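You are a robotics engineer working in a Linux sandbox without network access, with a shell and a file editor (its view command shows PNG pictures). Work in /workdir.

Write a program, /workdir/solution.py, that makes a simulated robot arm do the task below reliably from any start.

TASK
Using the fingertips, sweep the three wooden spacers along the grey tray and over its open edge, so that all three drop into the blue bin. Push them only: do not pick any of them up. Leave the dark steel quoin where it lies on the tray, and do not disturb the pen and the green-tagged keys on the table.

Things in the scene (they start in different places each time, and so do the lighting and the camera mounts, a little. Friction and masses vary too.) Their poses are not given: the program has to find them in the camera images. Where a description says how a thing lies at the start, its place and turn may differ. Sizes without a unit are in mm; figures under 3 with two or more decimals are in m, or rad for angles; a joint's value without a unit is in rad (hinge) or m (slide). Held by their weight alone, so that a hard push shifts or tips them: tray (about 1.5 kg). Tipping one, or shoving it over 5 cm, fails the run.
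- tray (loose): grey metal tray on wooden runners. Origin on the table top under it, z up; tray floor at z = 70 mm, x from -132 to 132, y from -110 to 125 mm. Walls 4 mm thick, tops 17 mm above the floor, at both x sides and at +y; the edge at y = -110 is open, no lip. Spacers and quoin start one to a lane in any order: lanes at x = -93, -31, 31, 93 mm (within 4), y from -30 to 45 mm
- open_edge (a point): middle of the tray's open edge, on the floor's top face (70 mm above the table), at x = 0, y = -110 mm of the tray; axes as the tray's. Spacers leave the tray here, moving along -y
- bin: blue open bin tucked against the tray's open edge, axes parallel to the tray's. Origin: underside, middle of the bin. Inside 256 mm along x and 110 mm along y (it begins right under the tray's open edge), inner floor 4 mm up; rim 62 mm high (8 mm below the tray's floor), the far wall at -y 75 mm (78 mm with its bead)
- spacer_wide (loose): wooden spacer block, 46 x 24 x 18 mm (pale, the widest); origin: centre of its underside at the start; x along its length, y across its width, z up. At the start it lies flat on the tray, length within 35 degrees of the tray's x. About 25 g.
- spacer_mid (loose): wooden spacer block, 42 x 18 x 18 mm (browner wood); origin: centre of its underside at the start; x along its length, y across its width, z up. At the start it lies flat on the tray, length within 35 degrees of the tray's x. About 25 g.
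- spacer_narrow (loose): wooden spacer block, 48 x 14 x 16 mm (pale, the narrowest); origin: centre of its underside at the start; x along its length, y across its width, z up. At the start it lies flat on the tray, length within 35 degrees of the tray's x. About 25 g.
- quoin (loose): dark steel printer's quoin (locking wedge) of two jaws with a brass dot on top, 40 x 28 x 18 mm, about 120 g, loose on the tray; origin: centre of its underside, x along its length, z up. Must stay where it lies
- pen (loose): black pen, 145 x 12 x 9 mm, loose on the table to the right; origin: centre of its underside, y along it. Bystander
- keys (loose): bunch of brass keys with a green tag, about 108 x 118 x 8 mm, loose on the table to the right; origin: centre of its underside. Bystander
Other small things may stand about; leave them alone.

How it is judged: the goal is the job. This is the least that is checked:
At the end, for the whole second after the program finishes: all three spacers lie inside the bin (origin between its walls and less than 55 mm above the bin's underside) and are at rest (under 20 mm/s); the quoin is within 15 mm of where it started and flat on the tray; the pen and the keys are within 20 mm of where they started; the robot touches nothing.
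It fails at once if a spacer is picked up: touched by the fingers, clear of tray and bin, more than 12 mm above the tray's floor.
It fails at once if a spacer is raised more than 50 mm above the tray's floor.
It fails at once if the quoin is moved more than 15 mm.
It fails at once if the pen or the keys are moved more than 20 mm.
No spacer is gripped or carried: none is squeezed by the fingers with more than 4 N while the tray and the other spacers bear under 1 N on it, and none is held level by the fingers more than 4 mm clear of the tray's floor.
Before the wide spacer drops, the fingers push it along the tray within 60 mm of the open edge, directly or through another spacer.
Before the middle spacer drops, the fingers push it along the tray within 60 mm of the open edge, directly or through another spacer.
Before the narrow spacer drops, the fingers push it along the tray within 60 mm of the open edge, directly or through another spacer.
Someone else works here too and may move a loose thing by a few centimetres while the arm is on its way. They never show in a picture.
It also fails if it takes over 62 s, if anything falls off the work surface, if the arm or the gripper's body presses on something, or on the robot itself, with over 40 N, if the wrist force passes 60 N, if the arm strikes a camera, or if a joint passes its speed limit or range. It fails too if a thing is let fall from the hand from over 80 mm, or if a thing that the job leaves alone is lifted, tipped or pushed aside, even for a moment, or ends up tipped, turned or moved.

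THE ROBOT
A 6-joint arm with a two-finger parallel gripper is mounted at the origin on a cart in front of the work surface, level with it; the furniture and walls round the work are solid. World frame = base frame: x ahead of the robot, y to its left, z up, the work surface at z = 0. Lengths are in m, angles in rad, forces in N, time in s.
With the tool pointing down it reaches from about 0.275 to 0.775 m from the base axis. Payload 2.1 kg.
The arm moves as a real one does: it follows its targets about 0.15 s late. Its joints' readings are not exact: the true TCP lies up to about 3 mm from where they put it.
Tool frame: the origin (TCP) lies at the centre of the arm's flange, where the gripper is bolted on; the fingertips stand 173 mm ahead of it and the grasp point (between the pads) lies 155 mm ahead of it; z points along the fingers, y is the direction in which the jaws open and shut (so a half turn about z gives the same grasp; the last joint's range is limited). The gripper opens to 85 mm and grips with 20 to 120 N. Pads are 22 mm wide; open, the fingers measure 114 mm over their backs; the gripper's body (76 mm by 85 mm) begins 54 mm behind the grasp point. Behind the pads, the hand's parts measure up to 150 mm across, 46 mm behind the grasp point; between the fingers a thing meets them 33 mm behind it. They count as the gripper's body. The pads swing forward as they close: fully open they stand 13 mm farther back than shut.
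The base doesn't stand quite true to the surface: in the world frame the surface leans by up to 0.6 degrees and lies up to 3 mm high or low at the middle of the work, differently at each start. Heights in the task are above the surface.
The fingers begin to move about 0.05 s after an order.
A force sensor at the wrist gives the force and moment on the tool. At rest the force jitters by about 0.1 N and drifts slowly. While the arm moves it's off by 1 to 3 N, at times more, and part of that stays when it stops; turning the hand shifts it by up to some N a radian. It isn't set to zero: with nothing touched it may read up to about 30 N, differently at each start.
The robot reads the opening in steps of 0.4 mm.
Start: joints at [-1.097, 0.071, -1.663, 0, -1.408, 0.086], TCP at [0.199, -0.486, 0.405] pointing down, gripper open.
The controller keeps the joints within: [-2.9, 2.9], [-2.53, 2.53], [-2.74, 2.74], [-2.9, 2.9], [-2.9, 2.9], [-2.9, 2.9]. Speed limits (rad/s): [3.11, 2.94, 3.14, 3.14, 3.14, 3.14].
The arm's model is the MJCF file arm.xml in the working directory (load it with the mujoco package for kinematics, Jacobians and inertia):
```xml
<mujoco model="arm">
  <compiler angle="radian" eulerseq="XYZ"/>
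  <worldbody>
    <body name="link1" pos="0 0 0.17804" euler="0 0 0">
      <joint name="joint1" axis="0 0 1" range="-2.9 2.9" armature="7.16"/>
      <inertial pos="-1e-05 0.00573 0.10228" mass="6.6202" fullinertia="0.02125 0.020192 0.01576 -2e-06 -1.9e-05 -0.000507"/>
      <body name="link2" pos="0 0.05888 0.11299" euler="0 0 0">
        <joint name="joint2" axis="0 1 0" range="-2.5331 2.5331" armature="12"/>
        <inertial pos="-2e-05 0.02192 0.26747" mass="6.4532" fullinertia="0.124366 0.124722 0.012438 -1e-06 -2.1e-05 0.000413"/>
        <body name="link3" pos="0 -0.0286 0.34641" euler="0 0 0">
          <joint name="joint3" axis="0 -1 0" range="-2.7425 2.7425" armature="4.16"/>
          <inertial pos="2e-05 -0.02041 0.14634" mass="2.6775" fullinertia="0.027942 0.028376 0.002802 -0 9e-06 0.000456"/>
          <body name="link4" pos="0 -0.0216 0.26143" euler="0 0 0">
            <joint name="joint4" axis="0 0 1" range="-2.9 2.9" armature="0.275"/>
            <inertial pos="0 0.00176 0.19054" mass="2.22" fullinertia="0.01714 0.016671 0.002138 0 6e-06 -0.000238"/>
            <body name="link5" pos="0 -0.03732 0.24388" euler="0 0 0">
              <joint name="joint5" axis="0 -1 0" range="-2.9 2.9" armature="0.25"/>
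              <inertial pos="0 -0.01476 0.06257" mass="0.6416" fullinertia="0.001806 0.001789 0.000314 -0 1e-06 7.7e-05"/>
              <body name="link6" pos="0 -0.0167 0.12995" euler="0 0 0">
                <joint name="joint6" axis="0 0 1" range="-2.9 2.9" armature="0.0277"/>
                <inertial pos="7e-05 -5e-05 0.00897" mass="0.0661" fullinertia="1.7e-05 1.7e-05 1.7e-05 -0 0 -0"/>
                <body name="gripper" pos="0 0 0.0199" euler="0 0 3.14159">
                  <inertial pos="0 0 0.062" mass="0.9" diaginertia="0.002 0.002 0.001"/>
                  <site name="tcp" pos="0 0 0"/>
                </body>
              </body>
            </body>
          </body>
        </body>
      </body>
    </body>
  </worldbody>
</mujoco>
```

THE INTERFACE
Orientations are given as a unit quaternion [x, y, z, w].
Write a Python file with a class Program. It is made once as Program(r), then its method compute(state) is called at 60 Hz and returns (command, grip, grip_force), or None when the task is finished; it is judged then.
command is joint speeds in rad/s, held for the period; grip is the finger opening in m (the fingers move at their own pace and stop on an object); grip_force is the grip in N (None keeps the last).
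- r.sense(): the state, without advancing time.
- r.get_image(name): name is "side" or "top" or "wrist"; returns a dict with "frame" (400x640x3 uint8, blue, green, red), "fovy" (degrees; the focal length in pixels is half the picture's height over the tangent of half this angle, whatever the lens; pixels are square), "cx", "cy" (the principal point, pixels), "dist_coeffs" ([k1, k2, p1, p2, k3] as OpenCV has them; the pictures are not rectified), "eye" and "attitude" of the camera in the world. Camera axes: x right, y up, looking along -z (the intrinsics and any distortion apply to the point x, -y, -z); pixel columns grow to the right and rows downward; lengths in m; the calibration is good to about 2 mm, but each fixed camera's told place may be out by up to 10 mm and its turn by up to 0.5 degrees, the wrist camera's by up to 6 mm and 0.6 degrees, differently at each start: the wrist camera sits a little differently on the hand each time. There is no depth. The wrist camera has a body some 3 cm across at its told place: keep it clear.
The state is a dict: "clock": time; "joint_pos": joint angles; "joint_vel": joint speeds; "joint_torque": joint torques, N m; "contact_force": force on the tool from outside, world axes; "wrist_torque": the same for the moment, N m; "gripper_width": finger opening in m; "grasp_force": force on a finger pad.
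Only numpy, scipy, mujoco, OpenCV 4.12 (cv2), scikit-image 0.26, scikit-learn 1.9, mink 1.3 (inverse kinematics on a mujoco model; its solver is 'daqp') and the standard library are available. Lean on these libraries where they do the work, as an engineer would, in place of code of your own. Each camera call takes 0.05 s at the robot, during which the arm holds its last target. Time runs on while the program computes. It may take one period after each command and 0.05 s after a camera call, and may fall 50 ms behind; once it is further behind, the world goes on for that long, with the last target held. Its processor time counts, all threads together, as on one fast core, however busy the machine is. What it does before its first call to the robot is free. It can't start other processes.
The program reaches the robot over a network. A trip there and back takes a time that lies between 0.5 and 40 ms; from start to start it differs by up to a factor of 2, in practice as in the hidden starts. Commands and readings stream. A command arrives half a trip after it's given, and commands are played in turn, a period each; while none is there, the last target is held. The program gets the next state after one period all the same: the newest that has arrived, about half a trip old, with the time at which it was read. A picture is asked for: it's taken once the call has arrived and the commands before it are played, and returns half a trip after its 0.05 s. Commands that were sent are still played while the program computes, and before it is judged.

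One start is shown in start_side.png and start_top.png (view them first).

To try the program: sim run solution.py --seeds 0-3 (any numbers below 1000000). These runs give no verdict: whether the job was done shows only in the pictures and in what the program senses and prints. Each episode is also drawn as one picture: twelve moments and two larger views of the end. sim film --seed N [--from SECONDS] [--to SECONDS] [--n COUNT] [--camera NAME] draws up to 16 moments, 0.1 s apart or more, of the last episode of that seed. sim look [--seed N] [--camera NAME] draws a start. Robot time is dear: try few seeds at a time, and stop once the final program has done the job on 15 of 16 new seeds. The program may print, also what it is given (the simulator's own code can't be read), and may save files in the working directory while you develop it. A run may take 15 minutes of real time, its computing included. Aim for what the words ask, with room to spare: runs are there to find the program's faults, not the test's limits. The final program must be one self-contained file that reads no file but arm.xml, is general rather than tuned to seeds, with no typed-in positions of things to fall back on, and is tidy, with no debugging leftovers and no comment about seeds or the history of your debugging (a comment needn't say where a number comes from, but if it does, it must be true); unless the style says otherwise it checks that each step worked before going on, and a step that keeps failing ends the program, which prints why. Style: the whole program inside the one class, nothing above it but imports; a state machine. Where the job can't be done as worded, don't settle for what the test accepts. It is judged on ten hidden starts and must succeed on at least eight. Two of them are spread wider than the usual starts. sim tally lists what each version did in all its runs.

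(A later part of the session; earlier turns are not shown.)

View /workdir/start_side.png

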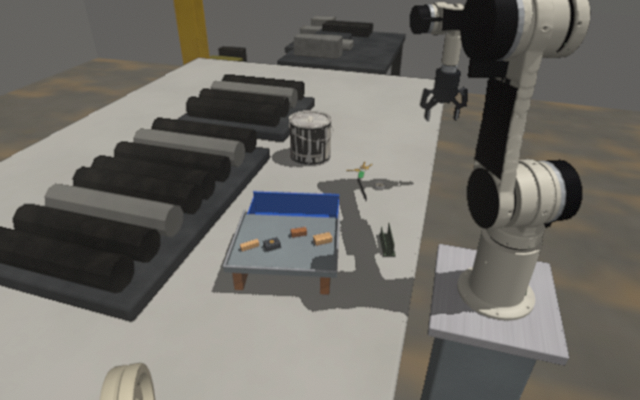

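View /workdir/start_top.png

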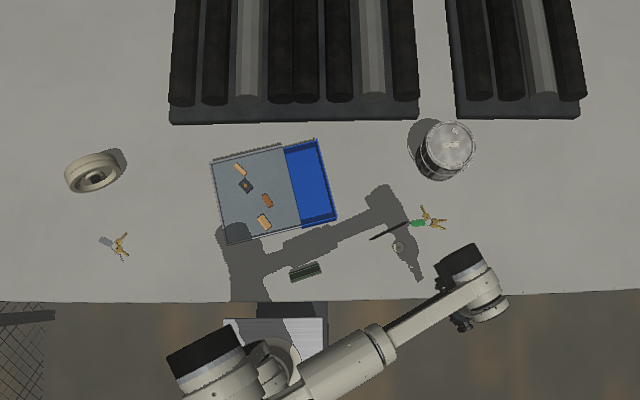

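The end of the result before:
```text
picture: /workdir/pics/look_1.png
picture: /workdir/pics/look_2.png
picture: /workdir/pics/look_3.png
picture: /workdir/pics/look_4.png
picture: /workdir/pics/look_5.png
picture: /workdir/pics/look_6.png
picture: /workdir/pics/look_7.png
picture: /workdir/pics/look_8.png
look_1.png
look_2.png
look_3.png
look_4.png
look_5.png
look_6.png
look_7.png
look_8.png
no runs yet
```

```bash
cd /workdir; python -c "
import cv2,numpy as np
im=[cv2.imread(f'pics/look_{i}.png') for i in range(1,9)]
print([i.shape for i in im])
im=[cv2.resize(i,(640,400)) for i in im]
cv2.imwrite('m.png',np.vstack([np.hstack(im[i:i+2]) for i in range(0,8,2)]))"
```

View /workdir/m.png

```text
[(400, 640, 3), (400, 640, 3), (400, 640, 3), (400, 640, 3), (400, 640, 3), (400, 640, 3), (400, 640, 3), (400, 640, 3)]
```

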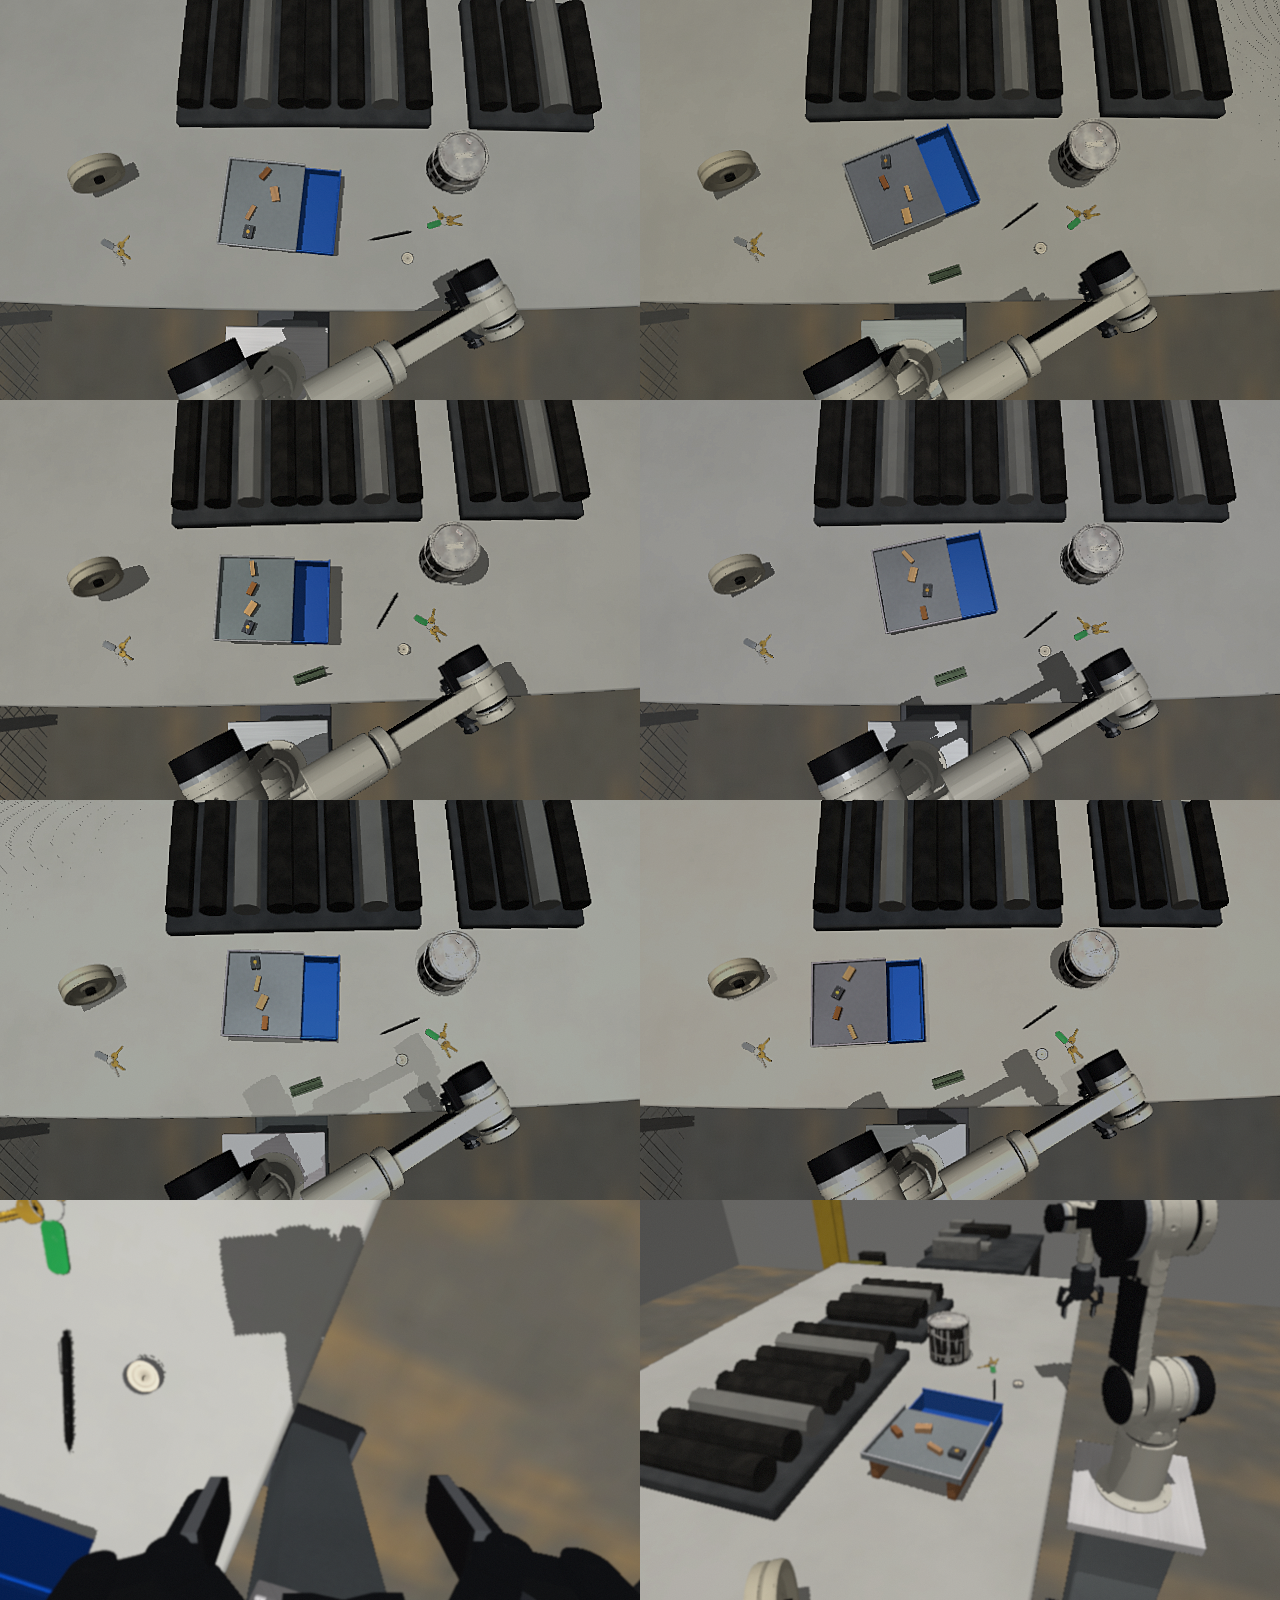

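```bash
cd /workdir; mkdir -p d; cat > p0.py <<'E'
import numpy as np, pickle, mujoco
from scipy.spatial.transform import Rotation as R
class Program:
    def __init__(s,r):
        s.r=r
        m=mujoco.MjModel.from_xml_path('arm.xml'); d=mujoco.MjData(m)
        st=r.sense(); print(st)
        d.qpos[:]=st['joint_pos']; mujoco.mj_kinematics(m,d)
        p=d.site_xpos[0]; M=d.site_xmat[0].reshape(3,3); print(p,M)
        o={}
        for n in ('top','side','wrist'):
            im=r.get_image(n); o[n]=im
            print(n,{k:v for k,v in im.items() if k!='frame'})
        print(M.T@(im['eye']-p), M.T@R.from_quat(im['attitude']).as_matrix())
        pickle.dump(o,open('d/p0.pkl','wb'))
    def compute(s,st): return None
E
sim run p0.py --seeds 0
```

```text
seed 0: ran (1.45 s)
  peaks (forces smoothed over 0.04 s; joint_speed as a share of its limit): {'wrist_N': 0.02, 'joint_speed': 0.0}
  printed:
    {'clock': 0.0, 'joint_pos': array([-1.09650108e+00,  7.06279915e-02, -1.66374212e+00,  7.18997406e-05,
           -1.40770946e+00,  8.64927430e-02]), 'joint_vel': array([ 4.72594729e-04, -4.63805598e-04, -7.65414680e-04, -1.04278476e-04,
           -7.46995545e-04, -9.89700742e-05]), 'joint_torque': array([-7.96081191e-02, -2.78401490e+01,  2.13984603e+01, -8.02454440e-01,
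            1.71906055e-02,  1.60742143e-03]), 'contact_force': array([  6.68277131,  13.04191132, -21.85780738]), 'wrist_torque': array([ 0.42368395, -0.02238556,  0.1166848 ]), 'grasp_force': 0.0, 'gripper_width': 0.085428}
    [ 0.19850582 -0.48591516  0.40443518] [[ 3.78146609e-01 -9.25745708e-01 -1.59267625e-04]
     [-9.25745592e-01 -3.78146641e-01  4.65572859e-04]
     [-4.91228594e-04 -2.86134957e-05 -9.99999879e-01]]
    top {'fovy': 50.26415167589432, 'cx': 323.1776381734205, 'cy': 205.70062342751285, 'dist_coeffs': array([-0.09889747,  0.        ,  0.        ,  0.        ,  0.        ]), 'eye': array([ 0.28445529, -0.14915207,  1.36764461]), 'attitude': array([-0.06659575,  0.06414412,  0.70428317, -0.70387197])}
    side {'fovy': 48.89037526389646, 'cx': 319.4646620375655, 'cy': 196.04178934493447, 'dist_coeffs': array([-0.03313406,  0.        ,  0.        ,  0.        ,  0.        ]), 'eye': array([0.18198215, 0.89727659, 0.79310293]), 'attitude': array([-0.07275676,  0.47170232,  0.8701601 , -0.12257556])}
    wrist {'fovy': 61.02927074693941, 'cx': 310.22625386338257, 'cy': 200.95830438430343, 'dist_coeffs': array([0.025653, 0.      , 0.      , 0.      , 0.      ]), 'eye': array([ 0.23485808, -0.55789259,  0.37356991]), 'attitude': array([ 0.03127011, -0.15836169,  0.9683598 , -0.19032354])}
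    [ 0.08039443 -0.00643404  0.03082597] [[ 3.89483399e-04  9.48043902e-01  3.18139291e-01]
     [ 9.99999876e-01 -2.70520663e-04 -4.18112097e-04]
     [-3.10325372e-04  3.18139415e-01 -9.48043890e-01]]
1 run
```

```bash
cd /workdir; cat > p1.py <<'E'
import numpy as np, pickle, mujoco, cv2, time
from scipy.spatial.transform import Rotation as R
class Program:
    def __init__(s,r):
        s.r=r
        s.m=mujoco.MjModel.from_xml_path('arm.xml'); s.d=mujoco.MjData(s.m)
        s.st=r.sense(); s.q=s.st['joint_pos'].copy(); s.grip=0.085; s.log=[]; s.ims=[]
        s.g=s.run()
    def fk(s,q):
        s.d.qpos[:]=q; mujoco.mj_kinematics(s.m,s.d); mujoco.mj_comPos(s.m,s.d)
        return s.d.site_xpos[0].copy(), s.d.site_xmat[0].reshape(3,3).copy()
    def ik(s,P):
        q=s.q.copy(); c,n=np.cos(P[3]),np.sin(P[3]); T=np.array([[c,n,0],[n,-c,0],[0,0,-1]])
        for _ in range(3):
            p,M=s.fk(q); J=np.zeros((6,6)); mujoco.mj_jacSite(s.m,s.d,J[:3],J[3:],0)
            q+=np.linalg.solve(J,np.r_[P[:3]+[0,0,.173]-p,R.from_matrix(T@M.T).as_rotvec()])
        return q
    def go(s,P):
        q=s.ik(P); v=(q-s.q)*60; s.q=q; s.P=P; return v
    def move(s,P,T,w=.5):
        A=s.P.copy(); P=np.array(P); n=int(T*60)
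        for i in range(1,n+1):
            u=i/n; yield s.go(A+(P-A)*(10*u**3-15*u**4+6*u**5))
        for i in range(int(w*60)): yield np.zeros(6)
    def snap(s,n='wrist'):
        im=s.r.get_image(n); im['st']=s.r.sense(); im['name']=n; im['P']=s.P.copy(); s.ims.append(im); return im
    def back(s,im,uv,z):
        f=200/np.tan(np.radians(im['fovy'])/2); K=np.array([[f,0,im['cx']],[0,f,im['cy']],[0,0,1]])
        n=cv2.undistortPoints(np.float32(uv).reshape(-1,1,2),K,im['dist_coeffs']).reshape(-1,2)
        d=R.from_quat(im['attitude']).apply(np.c_[n[:,0],-n[:,1],-np.ones(len(n))])
        return (im['eye']+d*((z-im['eye'][2])/d[:,2])[:,None])[:,:2]
    def run(s):
        p,M=s.fk(s.q); s.P=np.r_[p-[0,0,.173],np.arctan2(M[1,0],M[0,0])]
        im=s.snap('top'); s.snap('side'); s.snap()
        h=cv2.cvtColor(im['frame'],cv2.COLOR_BGR2HSV); k=cv2.inRange(h,(100,140,30),(125,255,255))
        n,l,st,_=cv2.connectedComponentsWithStats(k); i=1+st[1:,4].argmax()
        w=s.back(im,np.argwhere(l==i)[:,::-1],.062); c,sz,a=cv2.minAreaRect(np.float32(w)); a=np.radians(a)
        if sz[0]<sz[1]: a+=np.pi/2
        a=(a+np.pi/2)%np.pi-np.pi/2; ex=np.array([np.cos(a),np.sin(a)]); ey=np.array([-ex[1],ex[0]]); o=np.array(c)+.167*ey
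        print(c,sz,a,o); yaw=a-np.pi/2
        yield from s.move([*(o+.01*ey),.28,yaw],2.5); s.snap(); s.snap('top')
        s.grip=0.012
        yield from s.move([*(o+.01*ey),.28,yaw],.3,.8); s.snap()
        yield from s.move([*(o+.06*ey),.17,yaw],1); s.snap()
        yield from s.move([*(o+.095*ey),.11,yaw],1); s.snap()
        yield from s.move([*(o+.095*ey),.082,yaw],.7); s.snap(); s.snap('side')
        F=[]
        for i in range(12): F.append(s.st['contact_force'][2]); yield np.zeros(6)
        f0=np.mean(F)
        while s.st['contact_force'][2]-f0<2.5 and s.P[2]>.06: yield s.go(s.P-[0,0,.008/60,0])
        print('touch',s.st['clock'],s.P,s.fk(s.st['joint_pos'])[0][2]-.173)
        yield from s.move(s.P+[0,0,.005,0],.3); s.snap(); s.snap('side')
        s.grip=0.0
        yield from s.move(s.P+[0,0,.0,0],.3); s.snap()
        s.grip=0.02
        yield from s.move(s.P+[0,0,.0,0],.3); s.snap()
        pickle.dump((s.ims,s.log),open('d/p1_%d.pkl'%int(o[0]*1000),'wb'))
    def compute(s,st):
        s.st=st; v=next(s.g,None)
        s.log.append((st['clock'],*s.P,*(s.fk(st['joint_pos'])[0]-[0,0,.173]),*st['contact_force'],st['gripper_width']))
        return None if v is None else (v,s.grip,20)
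E
sim run p1.py --seeds 0-1; ls d pics
```

```text
seed 0: ran (13.8 s)
  peaks (forces smoothed over 0.04 s; joint_speed as a share of its limit): {'wrist_N': 12.46, 'joint_speed': 0.45}
  printed:
    (0.5147266983985901, -0.1307017058134079) (0.11465993523597717, 0.27068108320236206) -0.0996661406351258 [0.5313434  0.03546955]
    touch 9.8917 [ 0.54079602  0.1299981   0.07493333 -1.67046247] 0.07630483659393314
seed 1: ran (14.38 s)
  peaks (forces smoothed over 0.04 s; joint_speed as a share of its limit): {'wrist_N': 13.29, 'joint_speed': 0.36}
  printed:
    (0.6065295934677124, -0.10582529008388519) (0.2724606394767761, 0.1188667044043541) 0.3730443203531806 [0.5456661  0.04968881]
    touch 10.475 [ 0.51104316  0.13815491  0.07026667 -1.19775201] 0.07168406519707016
seed 0 drawn, picture: /workdir/pics/film_3_0.png
seed 1 drawn, picture: /workdir/pics/film_3_1.png
2 run
d:
p0.pkl
p1_531.pkl
p1_545.pkl

pics:
film_3_0.png
film_3_1.png
look_1.png
look_2.png
look_3.png
look_4.png
look_5.png
look_6.png
look_7.png
look_8.png
```

```bash
cd /workdir; python -c "
import cv2,numpy as np,pickle
for f in ('531','545'):
  ims,log=pickle.load(open(f'd/p1_{f}.pkl','rb'))
  im=[i['frame'] for i in ims[3:]]
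  print(len(im))
  cv2.imwrite(f'm{f}.png',np.vstack([np.hstack(im[i:i+2]) for i in (0,2,4,7)]+[np.hstack([im[9],im[10]])]))
  w=ims[3];print(w['fovy'],w['cx'],w['cy'],w['dist_coeffs'])
  L=np.array(log); np.set_printoptions(precision=4,suppress=True,linewidth=200)
  k=L[:,10].argmax(); print(L[k-20:k+16:1][:,[0,3,7,8,9,10,11]]); print(L[::30])
"
```

View /workdir/m531.png

View /workdir/m545.png

```text
11
61.02927074693941 310.22625386338257 200.95830438430343 [0.025653 0.       0.       0.       0.      ]
[[  9.7083   0.0763   0.0777   6.9207  12.8764 -21.9967   0.0121]
 [  9.725    0.0761   0.0776   6.7767  12.8327 -22.0324   0.0121]
 [  9.7417   0.076    0.0775   6.6363  12.858  -21.8194   0.0121]
 [  9.7583   0.0759   0.0773   6.9768  12.6918 -21.7769   0.0121]
 [  9.775    0.0757   0.0772   6.8357  12.7882 -21.7131   0.0121]
 [  9.7917   0.0756   0.0771   6.7909  12.9898 -21.8385   0.0121]
 [  9.8083   0.0755   0.0769   6.852   12.6866 -21.7824   0.0121]
 [  9.825    0.0753   0.0768   7.1444  12.7728 -21.8827   0.0121]
 [  9.8417   0.0752   0.0767   7.0053  12.7748 -21.5621   0.0121]
 [  9.8583   0.0751   0.0765   6.6395  12.8473 -21.851    0.0121]
 [  9.875    0.0749   0.0764   6.8658  13.0076 -21.5382   0.0121]
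 [  9.8917   0.0749   0.0763   5.7123  12.7161 -16.0748   0.0121]
 [  9.9083   0.075    0.0763   5.1936  12.8062 -12.2043   0.0121]
 [  9.925    0.0751   0.0763   5.3671  12.9522 -10.2378   0.0121]
 [  9.9417   0.0753   0.0763   4.8428  12.9208  -9.8757   0.0121]
 [  9.9583   0.0756   0.0763   4.3831  12.577   -9.5136   0.0121]
 [  9.975    0.076    0.0763   4.0414  12.5955  -9.4594   0.0121]
 [  9.9917   0.0764   0.0763   4.0121  12.5972  -9.3576   0.0121]
 [ 10.0083   0.0769   0.0763   4.0356  12.4909  -9.3082   0.0121]
 [ 10.025    0.0774   0.0763   4.025   12.5577  -9.6601   0.0121]
 [ 10.0417   0.0779   0.0763   3.8621  12.5046  -9.2847   0.0121]
 [ 10.0583   0.0784   0.0763   4.3074  12.7219  -9.3233   0.0121]
 [ 10.075    0.0789   0.0763   3.8443  12.4933  -9.4363   0.0121]
 [ 10.0917   0.0793   0.0763   4.5176  12.5911 -11.3565   0.0121]
 [ 10.1083   0.0796   0.0763   5.8147  12.9396 -15.2079   0.0121]
 [ 10.125    0.0798   0.0763   7.0744  13.2057 -19.3744   0.0121]
 [ 10.1417   0.0799   0.0764   7.3338  13.1961 -21.6102   0.0121]
 [ 10.1583   0.0799   0.0765   7.0998  13.1753 -21.9247   0.0121]
 [ 10.175    0.0799   0.0766   7.1013  12.9998 -21.7733   0.0121]
 [ 10.1917   0.0799   0.0768   6.9734  13.2511 -21.7462   0.0121]
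 [ 10.2083   0.0799   0.077    6.6323  12.9853 -22.0977   0.0121]
 [ 10.225    0.0799   0.0772   6.4859  13.0773 -21.8227   0.0121]
 [ 10.2417   0.0799   0.0775   6.6194  12.9865 -21.6891   0.0121]
 [ 10.2583   0.0799   0.0777   6.5001  12.9642 -22.0397   0.0121]
 [ 10.275    0.0799   0.078    6.7555  12.5713 -21.7936   0.0121]
 [ 10.2917   0.0799   0.0783   6.9691  12.607  -21.7821   0.0121]]
[[  0.       0.1985  -0.4859   0.2314  -1.183    0.1985  -0.4859   0.2314   6.6828  13.0419 -21.8578   0.0854]
 [  0.65     0.2196  -0.4524   0.2345  -1.2138   0.2071  -0.4724   0.2326   6.1576  13.1865 -21.7885   0.0851]
 [  1.15     0.3083  -0.3111   0.2474  -1.3434   0.275   -0.3653   0.2432   6.9992  12.7495 -21.9609   0.0851]
 [  1.65     0.4302  -0.1172   0.2651  -1.5213   0.3929  -0.1773   0.2609   7.0446  13.8924 -20.7905   0.0851]
 [  2.15     0.5147   0.0173   0.2774  -1.6447   0.4944  -0.0138   0.2752   6.6124  13.9542 -22.324    0.0851]
 [  2.65     0.5323   0.0454   0.28    -1.6705   0.531    0.0438   0.2802   7.3501  13.1056 -22.02     0.0851]
 [  3.15     0.5323   0.0454   0.28    -1.6705   0.5323   0.0453   0.2803   7.1068  12.8465 -22.3471   0.0851]
 [  3.7583   0.5323   0.0454   0.28    -1.6705   0.5324   0.0454   0.2802   6.8953  12.877  -22.0566   0.0197]
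 [  4.2583   0.5323   0.0454   0.28    -1.6705   0.5324   0.0454   0.2802   7.0927  12.8232 -22.0508   0.0121]
 [  4.8083   0.5341   0.0627   0.2419  -1.6705   0.5333   0.0517   0.2666   6.7242  12.0666 -21.4564   0.0121]
 [  5.3083   0.5373   0.0949   0.1706  -1.6705   0.5367   0.0903   0.181    7.2497  12.6719 -23.1267   0.0121]
 [  5.8083   0.5373   0.0952   0.17    -1.6705   0.5375   0.0949   0.1707   7.0271  13.1905 -21.9721   0.0121]
 [  6.3583   0.5385   0.1072   0.1492  -1.6705   0.538    0.0996   0.1628   6.9039  12.572  -21.5837   0.0121]
 [  6.8583   0.5408   0.1298   0.1103  -1.6705   0.5405   0.1266   0.116    7.0079  12.9828 -21.7902   0.0121]
 [  7.3583   0.5408   0.13     0.11    -1.6705   0.541    0.1299   0.1106   6.9977  12.8698 -21.9222   0.0121]
 [  7.9083   0.5408   0.13     0.0911  -1.6705   0.541    0.1301   0.1022   6.8549  13.5411 -21.2631   0.0121]
 [  8.4083   0.5408   0.13     0.082   -1.6705   0.541    0.1301   0.0824   6.7478  12.8042 -21.6684   0.0121]
 [  9.0083   0.5408   0.13     0.0819  -1.6705   0.541    0.13     0.0823   6.8371  12.9716 -21.7495   0.0121]
 [  9.5083   0.5408   0.13     0.0779  -1.6705   0.541    0.13     0.0793   6.9708  13.0282 -22.0177   0.0121]
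 [ 10.0083   0.5408   0.13     0.0769  -1.6705   0.541    0.1301   0.0763   4.0356  12.4909  -9.3082   0.0121]
 [ 10.5083   0.5408   0.13     0.0799  -1.6705   0.5409   0.13     0.0797   6.9745  13.0662 -21.8399   0.0121]
 [ 11.1083   0.5408   0.13     0.0799  -1.6705   0.541    0.13     0.0801   6.7559  13.0788 -21.9231   0.    ]
 [ 11.6667   0.5408   0.13     0.0799  -1.6705   0.541    0.13     0.0802   6.7696  12.8397 -21.8239   0.    ]
 [ 12.1667   0.5408   0.13     0.0799  -1.6705   0.541    0.13     0.0802   6.8747  12.9995 -21.9076   0.02  ]]
11
61.02927074693941 310.22625386338257 200.95830438430343 [0.0257 0.     0.     0.     0.    ]
[[ 10.2417   0.072    0.0735   2.1745 -12.2512  -5.3229   0.0121]
 [ 10.2583   0.0719   0.0733   2.2515 -12.1833  -5.5325   0.0121]
 [ 10.275    0.0717   0.0732   2.1409 -12.4501  -5.7083   0.0121]
 [ 10.2917   0.0716   0.0731   2.4561 -12.4016  -5.5605   0.0121]
 [ 10.3083   0.0715   0.0729   2.1639 -12.2981  -5.5898   0.0121]
 [ 10.325    0.0713   0.0728   2.1995 -12.3865  -5.4074   0.0121]
 [ 10.3417   0.0712   0.0727   2.3215 -12.2912  -5.5758   0.0121]
 [ 10.3583   0.0711   0.0725   2.1162 -12.2204  -5.5029   0.0121]
 [ 10.375    0.0709   0.0724   2.1797 -12.1695  -5.529    0.0121]
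 [ 10.3917   0.0708   0.0723   2.042  -12.2694  -5.6538   0.0121]
 [ 10.4083   0.0707   0.0721   2.1143 -12.1935  -5.4557   0.0121]
 [ 10.425    0.0705   0.072    2.0963 -12.158   -5.3612   0.0121]
 [ 10.4417   0.0704   0.0719   2.2088 -12.2684  -5.1893   0.0121]
 [ 10.4583   0.0703   0.0717   1.7461 -12.1349  -3.1807   0.0121]
 [ 10.475    0.0703   0.0717   0.8736 -12.3      1.9944   0.0121]
 [ 10.4917   0.0703   0.0716   0.441  -12.2337   5.1536   0.0121]
 [ 10.5083   0.0704   0.0716   0.4928 -12.1415   6.7295   0.0121]
 [ 10.525    0.0706   0.0716  -0.4251 -12.3193   7.2583   0.0121]
 [ 10.5417   0.0709   0.0716  -0.5838 -12.4974   7.4222   0.0121]
 [ 10.5583   0.0713   0.0716  -0.6851 -12.4933   7.4789   0.0121]
 [ 10.575    0.0718   0.0716  -0.9551 -12.5789   7.6828   0.0121]
 [ 10.5917   0.0723   0.0716  -0.9844 -12.507    7.5828   0.0121]
 [ 10.6083   0.0728   0.0716  -0.8669 -12.4136   7.623    0.0121]
 [ 10.625    0.0733   0.0716  -0.881  -12.5372   7.6235   0.0121]
 [ 10.6417   0.0738   0.0716  -0.813  -12.6551   7.6774   0.0121]
 [ 10.6583   0.0742   0.0716  -0.8459 -12.3566   7.6378   0.0121]
 [ 10.675    0.0746   0.0716  -0.2895 -12.4335   5.6185   0.0121]
 [ 10.6917   0.0749   0.0717   1.0328 -12.2889   1.9061   0.0121]
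 [ 10.7083   0.0751   0.0717   2.2551 -12.0158  -2.3608   0.0121]
 [ 10.725    0.0752   0.0718   2.5712 -12.09    -5.5304   0.0121]
 [ 10.7417   0.0753   0.0719   2.4331 -12.1045  -5.6188   0.0121]
 [ 10.7583   0.0753   0.0721   1.9241 -12.0553  -5.827    0.0121]
 [ 10.775    0.0753   0.0722   1.9187 -12.0685  -5.7693   0.0121]
 [ 10.7917   0.0753   0.0724   1.9542 -12.0947  -5.547    0.0121]
 [ 10.8083   0.0753   0.0726   1.7012 -12.1678  -5.7704   0.0121]
 [ 10.825    0.0753   0.0729   1.7304 -11.9463  -5.6583   0.0121]]
[[  0.       0.1985  -0.4859   0.2314  -1.183    0.1985  -0.4859   0.2314   1.9968 -12.2923  -5.6325   0.0854]
 [  0.65     0.2202  -0.4515   0.2345  -1.1839   0.2074  -0.4721   0.2326   1.8013 -12.6266  -6.3098   0.0851]
 [  1.15     0.3115  -0.3066   0.2474  -1.1879   0.2774  -0.362    0.2433   0.662  -13.2258  -6.9472   0.0851]
 [  1.65     0.4369  -0.1077   0.2651  -1.1932   0.3984  -0.1691   0.2612   1.2868 -10.642   -5.9512   0.0851]
 [  2.15     0.5238   0.0302   0.2774  -1.197    0.5028  -0.0015   0.2754   2.4808 -10.6609  -5.9517   0.0851]
 [  2.65     0.542    0.059    0.28    -1.1978   0.5406   0.0573   0.2802   2.1577 -11.8674  -5.4296   0.0851]
 [  3.15     0.542    0.059    0.28    -1.1978   0.542    0.0588   0.2803   2.0243 -12.175   -5.6127   0.0851]
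 [  3.7583   0.542    0.059    0.28    -1.1978   0.5421   0.059    0.2802   1.8606 -12.3287  -5.8393   0.0197]
 [  4.2583   0.542    0.059    0.28    -1.1978   0.5421   0.059    0.2802   1.9286 -12.2432  -5.7277   0.0121]
 [  4.8083   0.5357   0.0751   0.2419  -1.1978   0.5402   0.0649   0.2656   2.111  -12.4473  -4.8324   0.0121]
 [  5.3083   0.5239   0.1053   0.1706  -1.1978   0.5255   0.1011   0.1819   1.5395 -11.9719  -6.1107   0.0121]
 [  5.8083   0.5238   0.1056   0.17    -1.1978   0.524    0.1053   0.1706   1.811  -12.3138  -5.5973   0.0121]
 [  6.3583   0.5194   0.1169   0.1492  -1.1978   0.5224   0.1097   0.1626   2.0547 -12.1319  -5.506    0.0121]
 [  6.8583   0.5111   0.138    0.1103  -1.1978   0.5124   0.135    0.1162   2.1464 -11.4669  -6.0534   0.0121]
 [  7.3583   0.511    0.1382   0.11    -1.1978   0.5113   0.138    0.1105   1.8875 -12.4682  -5.3577   0.0121]
 [  7.9083   0.511    0.1382   0.0911  -1.1978   0.5113   0.1382   0.1022   1.9722 -12.3961  -5.1317   0.0121]
 [  8.4083   0.511    0.1382   0.082   -1.1978   0.5112   0.1382   0.0824   1.9532 -12.1628  -5.5182   0.0121]
 [  9.0083   0.511    0.1382   0.0819  -1.1978   0.5112   0.1382   0.0823   1.8114 -12.2926  -5.4869   0.0121]
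 [  9.5083   0.511    0.1382   0.0779  -1.1978   0.5112   0.1382   0.0793   1.9491 -12.2855  -5.6349   0.0121]
 [ 10.0083   0.511    0.1382   0.0739  -1.1978   0.5112   0.1382   0.0753   1.9899 -12.2347  -5.6586   0.0121]
 [ 10.5083   0.511    0.1382   0.0704  -1.1978   0.5112   0.1382   0.0716   0.4928 -12.1415   6.7295   0.0121]
 [ 11.0083   0.511    0.1382   0.0753  -1.1978   0.5111   0.1382   0.0749   1.9515 -12.2507  -5.7458   0.0121]
 [ 11.6167   0.511    0.1382   0.0753  -1.1978   0.5112   0.1382   0.0755   1.9966 -12.1779  -5.8622   0.    ]
 [ 12.1167   0.511    0.1382   0.0753  -1.1978   0.5112   0.1382   0.0755   2.119  -12.2843  -5.6903   0.    ]
 [ 12.6667   0.511    0.1382   0.0753  -1.1978   0.5112   0.1382   0.0755   2.103  -12.2529  -5.7961   0.02  ]]
```

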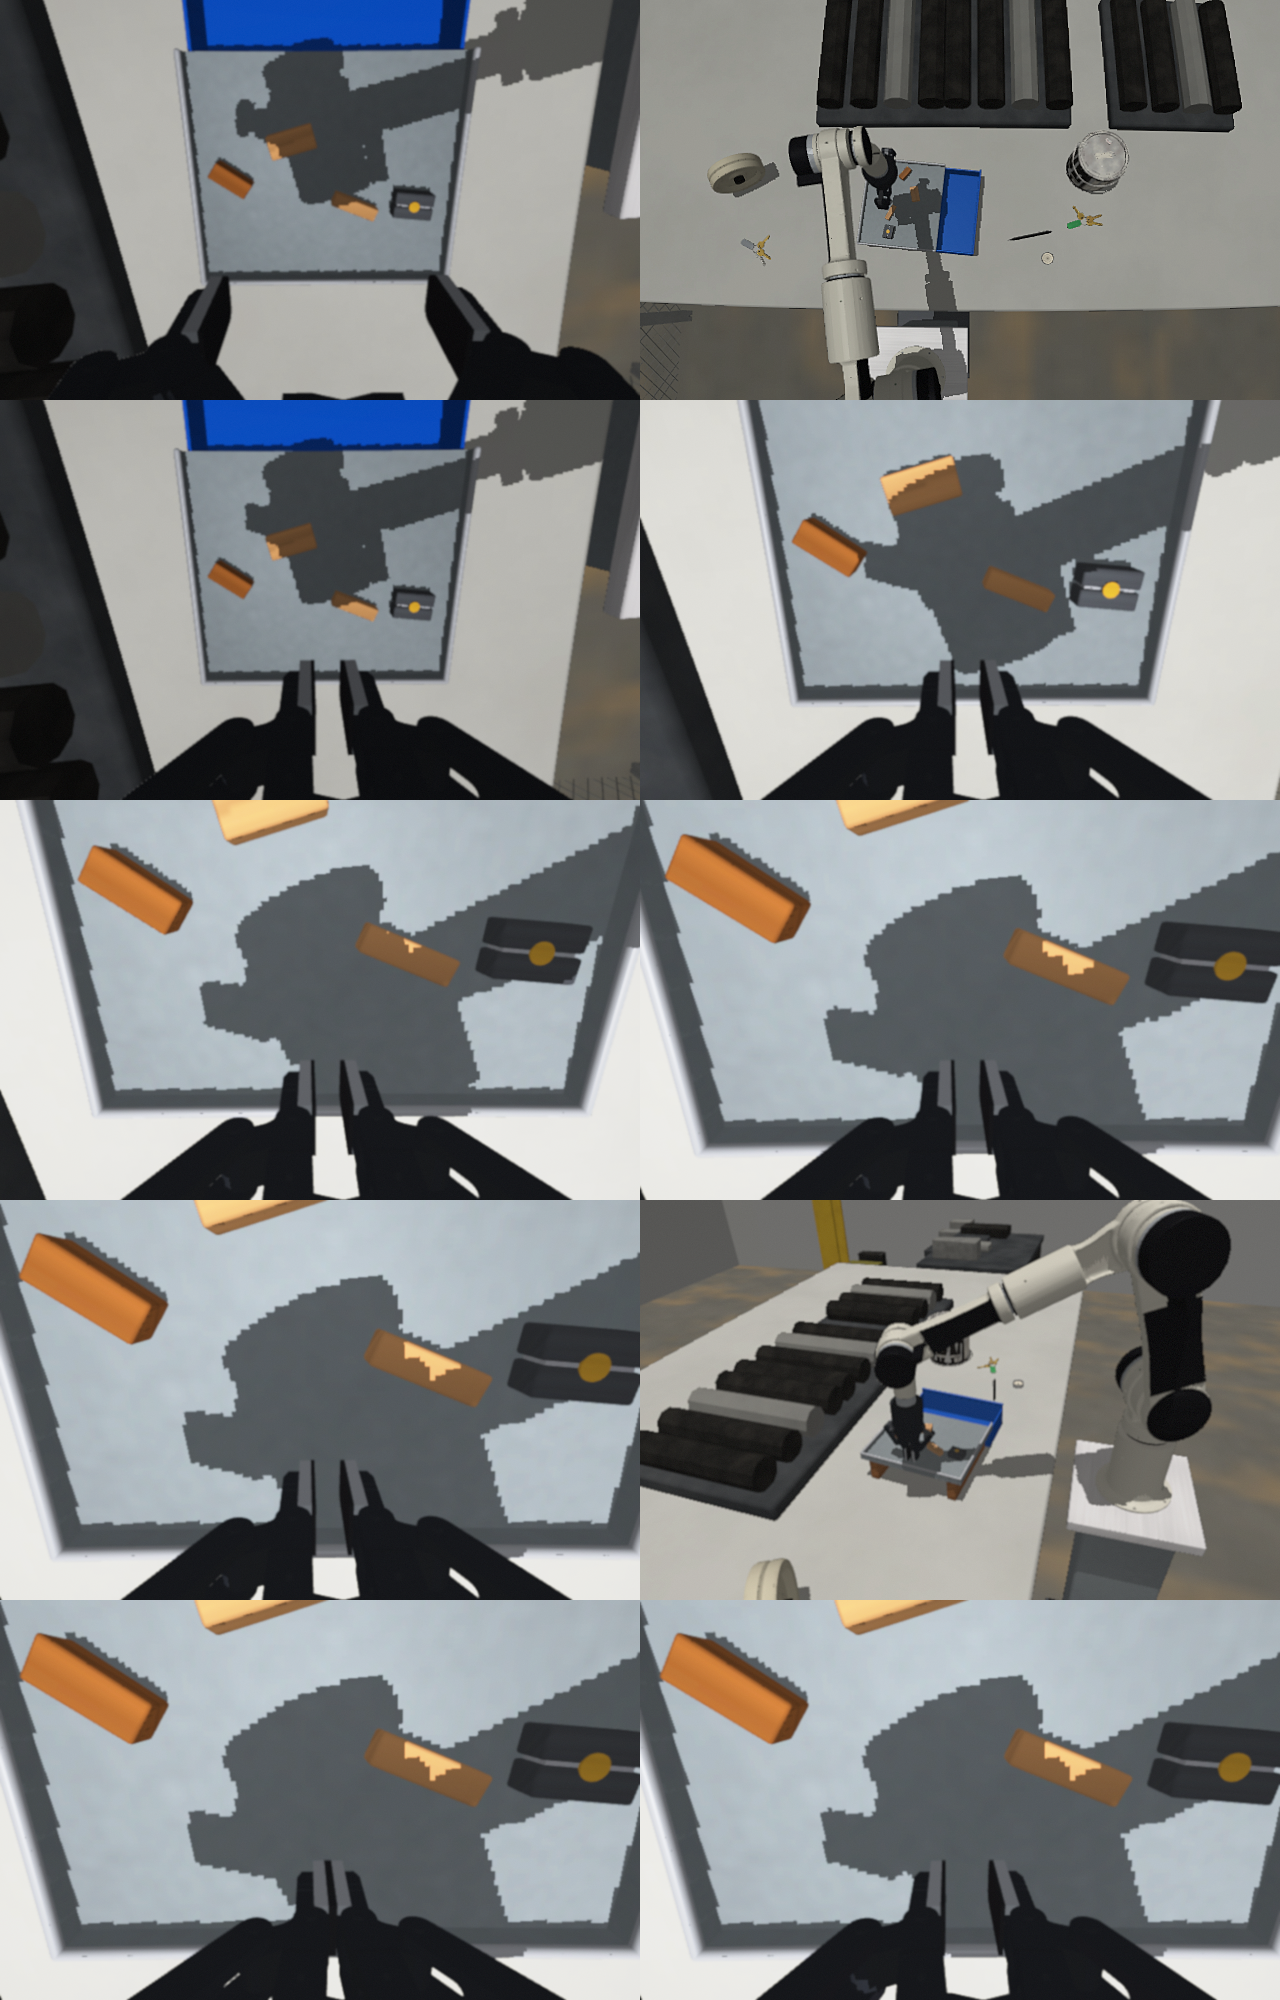

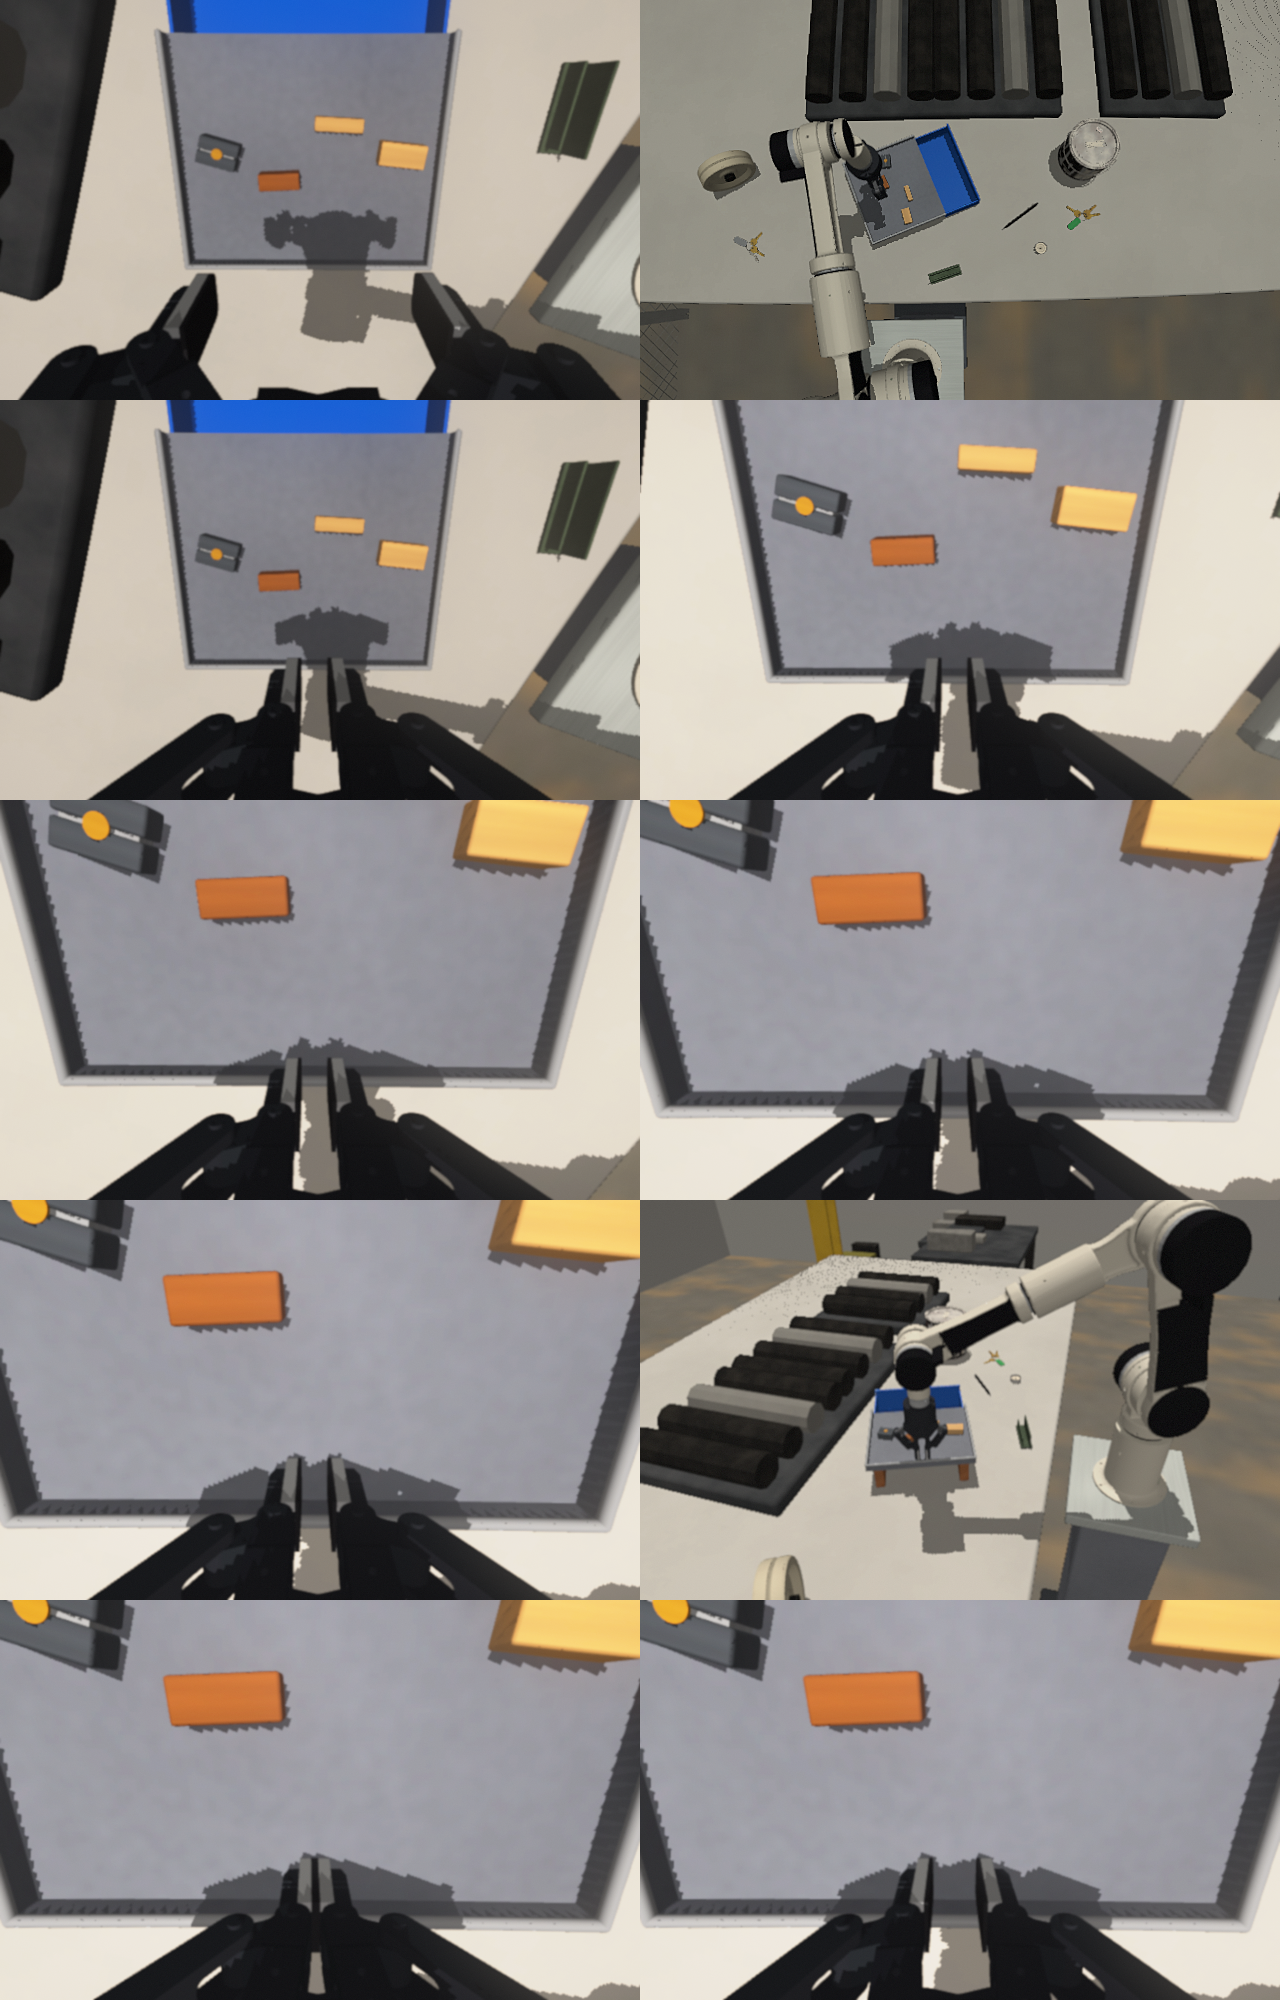

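```bash
cd /workdir; cat > a.py <<'E'
import cv2,numpy as np,pickle,mujoco
from scipy.spatial.transform import Rotation as R
from scipy.optimize import least_squares
np.set_printoptions(precision=4,suppress=True,linewidth=200)
m=mujoco.MjModel.from_xml_path('arm.xml'); d=mujoco.MjData(m)
rows=[]
for f in ('531','545'):
  ims,log=pickle.load(open(f'd/p1_{f}.pkl','rb'))
  obs=[]
  for i,w in enumerate(ims):
    if w['name']!='wrist': continue
    d.qpos[:]=w['st']['joint_pos']; mujoco.mj_kinematics(m,d); p=d.site_xpos[0]; M=d.site_xmat[0].reshape(3,3)
    print(i,M.T@(w['eye']-p),R.from_matrix(M.T@R.from_quat(w['attitude']).as_matrix()).as_rotvec())
    h=cv2.cvtColor(w['frame'],cv2.COLOR_BGR2HSV); k=cv2.inRange(h,(3,90,40),(32,255,255))
    n,l,st,c=cv2.connectedComponentsWithStats(k)
    for j in range(1,n):
      if st[j,4]>30 and i in(3,6,7): print('   ',st[j],c[j],np.median(h[l==j],0))
  a=ims[3]['frame'][255:335,170:490]; b=ims[7]['frame']; b=b[100:200,460:620] if f=='531' else b[0:100,30:190]
  rows.append(np.hstack([cv2.resize(a,None,fx=4,fy=4,interpolation=cv2.INTER_NEAREST),cv2.resize(b,(512,320))]))
  rows.append(np.hstack([cv2.resize(ims[6]['frame'][245:325,170:490],None,fx=4,fy=4,interpolation=cv2.INTER_NEAREST),cv2.resize(ims[0]['frame'][110:270,180:436],(512,320))]))
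cv2.imwrite('m.png',np.vstack(rows))
E
python a.py
```

View /workdir/m.png

```text
2 [ 0.0804 -0.0064  0.0308] [2.0465 2.0458 0.3338]
3 [ 0.0804 -0.0064  0.0308] [2.0465 2.0459 0.3339]
    [ 266  123   51   37 1202] [290.9276 141.327 ] [ 14. 142.  95.]
    [208 161  45  37 877] [230.3615 178.8233] [ 13. 188. 143.]
    [586 166  11   8  54] [589.9444 169.6852] [ 18.  94. 118.]
    [332 191  46  30 684] [354.0468 205.5278] [ 15. 140. 171.]
    [408 201  12  12 112] [413.8036 206.6875] [ 21. 195. 200.]
5 [ 0.0804 -0.0064  0.0308] [2.0465 2.0458 0.3338]
6 [ 0.0804 -0.0064  0.0308] [2.0465 2.0459 0.334 ]
    [ 241   55   81   60 3080] [281.5581  85.0542] [ 15. 138. 125.]
    [ 152  118   75   59 2207] [188.5233 145.9977] [ 13. 185. 178.]
    [ 343  166   72   46 1572] [377.7176 188.701 ] [ 14. 139. 111.]
    [462 181  18  18 261] [470.705  189.6628] [ 23. 195. 234.]
7 [ 0.0804 -0.0064  0.0308] [2.0465 2.0459 0.334 ]
    [ 212    0  116   44 3441] [264.0738  16.0453] [ 19. 116. 246.]
    [  78   46  114   88 4993] [134.3781  89.3188] [ 14. 183. 194.]
    [ 356  123  103   63 3006] [406.1723 154.346 ] [ 14. 137. 127.]
    [528 141  28  25 523] [541.6902 153.0153] [ 20. 194. 131.]
8 [ 0.0804 -0.0064  0.0308] [2.0465 2.0458 0.3338]
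10 [ 0.0804 -0.0064  0.0309] [2.0465 2.0458 0.3337]
12 [ 0.0804 -0.0064  0.0308] [2.0465 2.0458 0.3338]
13 [ 0.0804 -0.0064  0.0308] [2.0465 2.0458 0.3338]
2 [ 0.0804 -0.0064  0.0308] [2.0465 2.0458 0.3338]
3 [ 0.0804 -0.0064  0.0308] [2.0465 2.0459 0.3339]
    [314 116  51  18 772] [338.8459 124.5246] [ 17. 144. 227.]
    [ 377  140   51   30 1237] [401.7348 154.7656] [ 17. 144. 227.]
    [210 148  13  13 124] [216.0484 153.8548] [ 18. 194. 197.]
    [258 171  42  21 793] [278.6961 180.6166] [ 11. 184. 163.]
    [526 273  21  20 233] [535.6953 282.3777] [ 17.  95. 141.]
5 [ 0.0804 -0.0064  0.0308] [2.0465 2.0458 0.3338]
6 [ 0.0804 -0.0064  0.0308] [2.0465 2.0459 0.3339]
    [ 318   44   79   30 1985] [356.5169  58.8741] [ 20. 132. 244.]
    [ 411   86   86   46 3136] [453.0982 108.1907] [ 20. 134. 244.]
    [155  96  19  20 293] [164.0887 105.5495] [ 19. 201. 232.]
    [ 230  135   65   31 1812] [262.7881 150.0855] [ 12. 181. 193.]
7 [ 0.0804 -0.0064  0.0308] [2.0465 2.0459 0.3339]
    [ 454    0  135   69 7743] [519.9919  32.2663] [ 20. 139. 244.]
    [ 82  10  29  31 676] [95.4704 25.1435] [ 19. 207. 231.]
    [ 195   76   95   43 3704] [242.8132  97.1263] [ 12. 182. 196.]
8 [ 0.0804 -0.0064  0.0308] [2.0465 2.0458 0.3338]
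10 [ 0.0804 -0.0064  0.0309] [2.0465 2.0458 0.3337]
12 [ 0.0804 -0.0064  0.0308] [2.0465 2.0458 0.3338]
13 [ 0.0804 -0.0064  0.0308] [2.0465 2.0458 0.3338]
```

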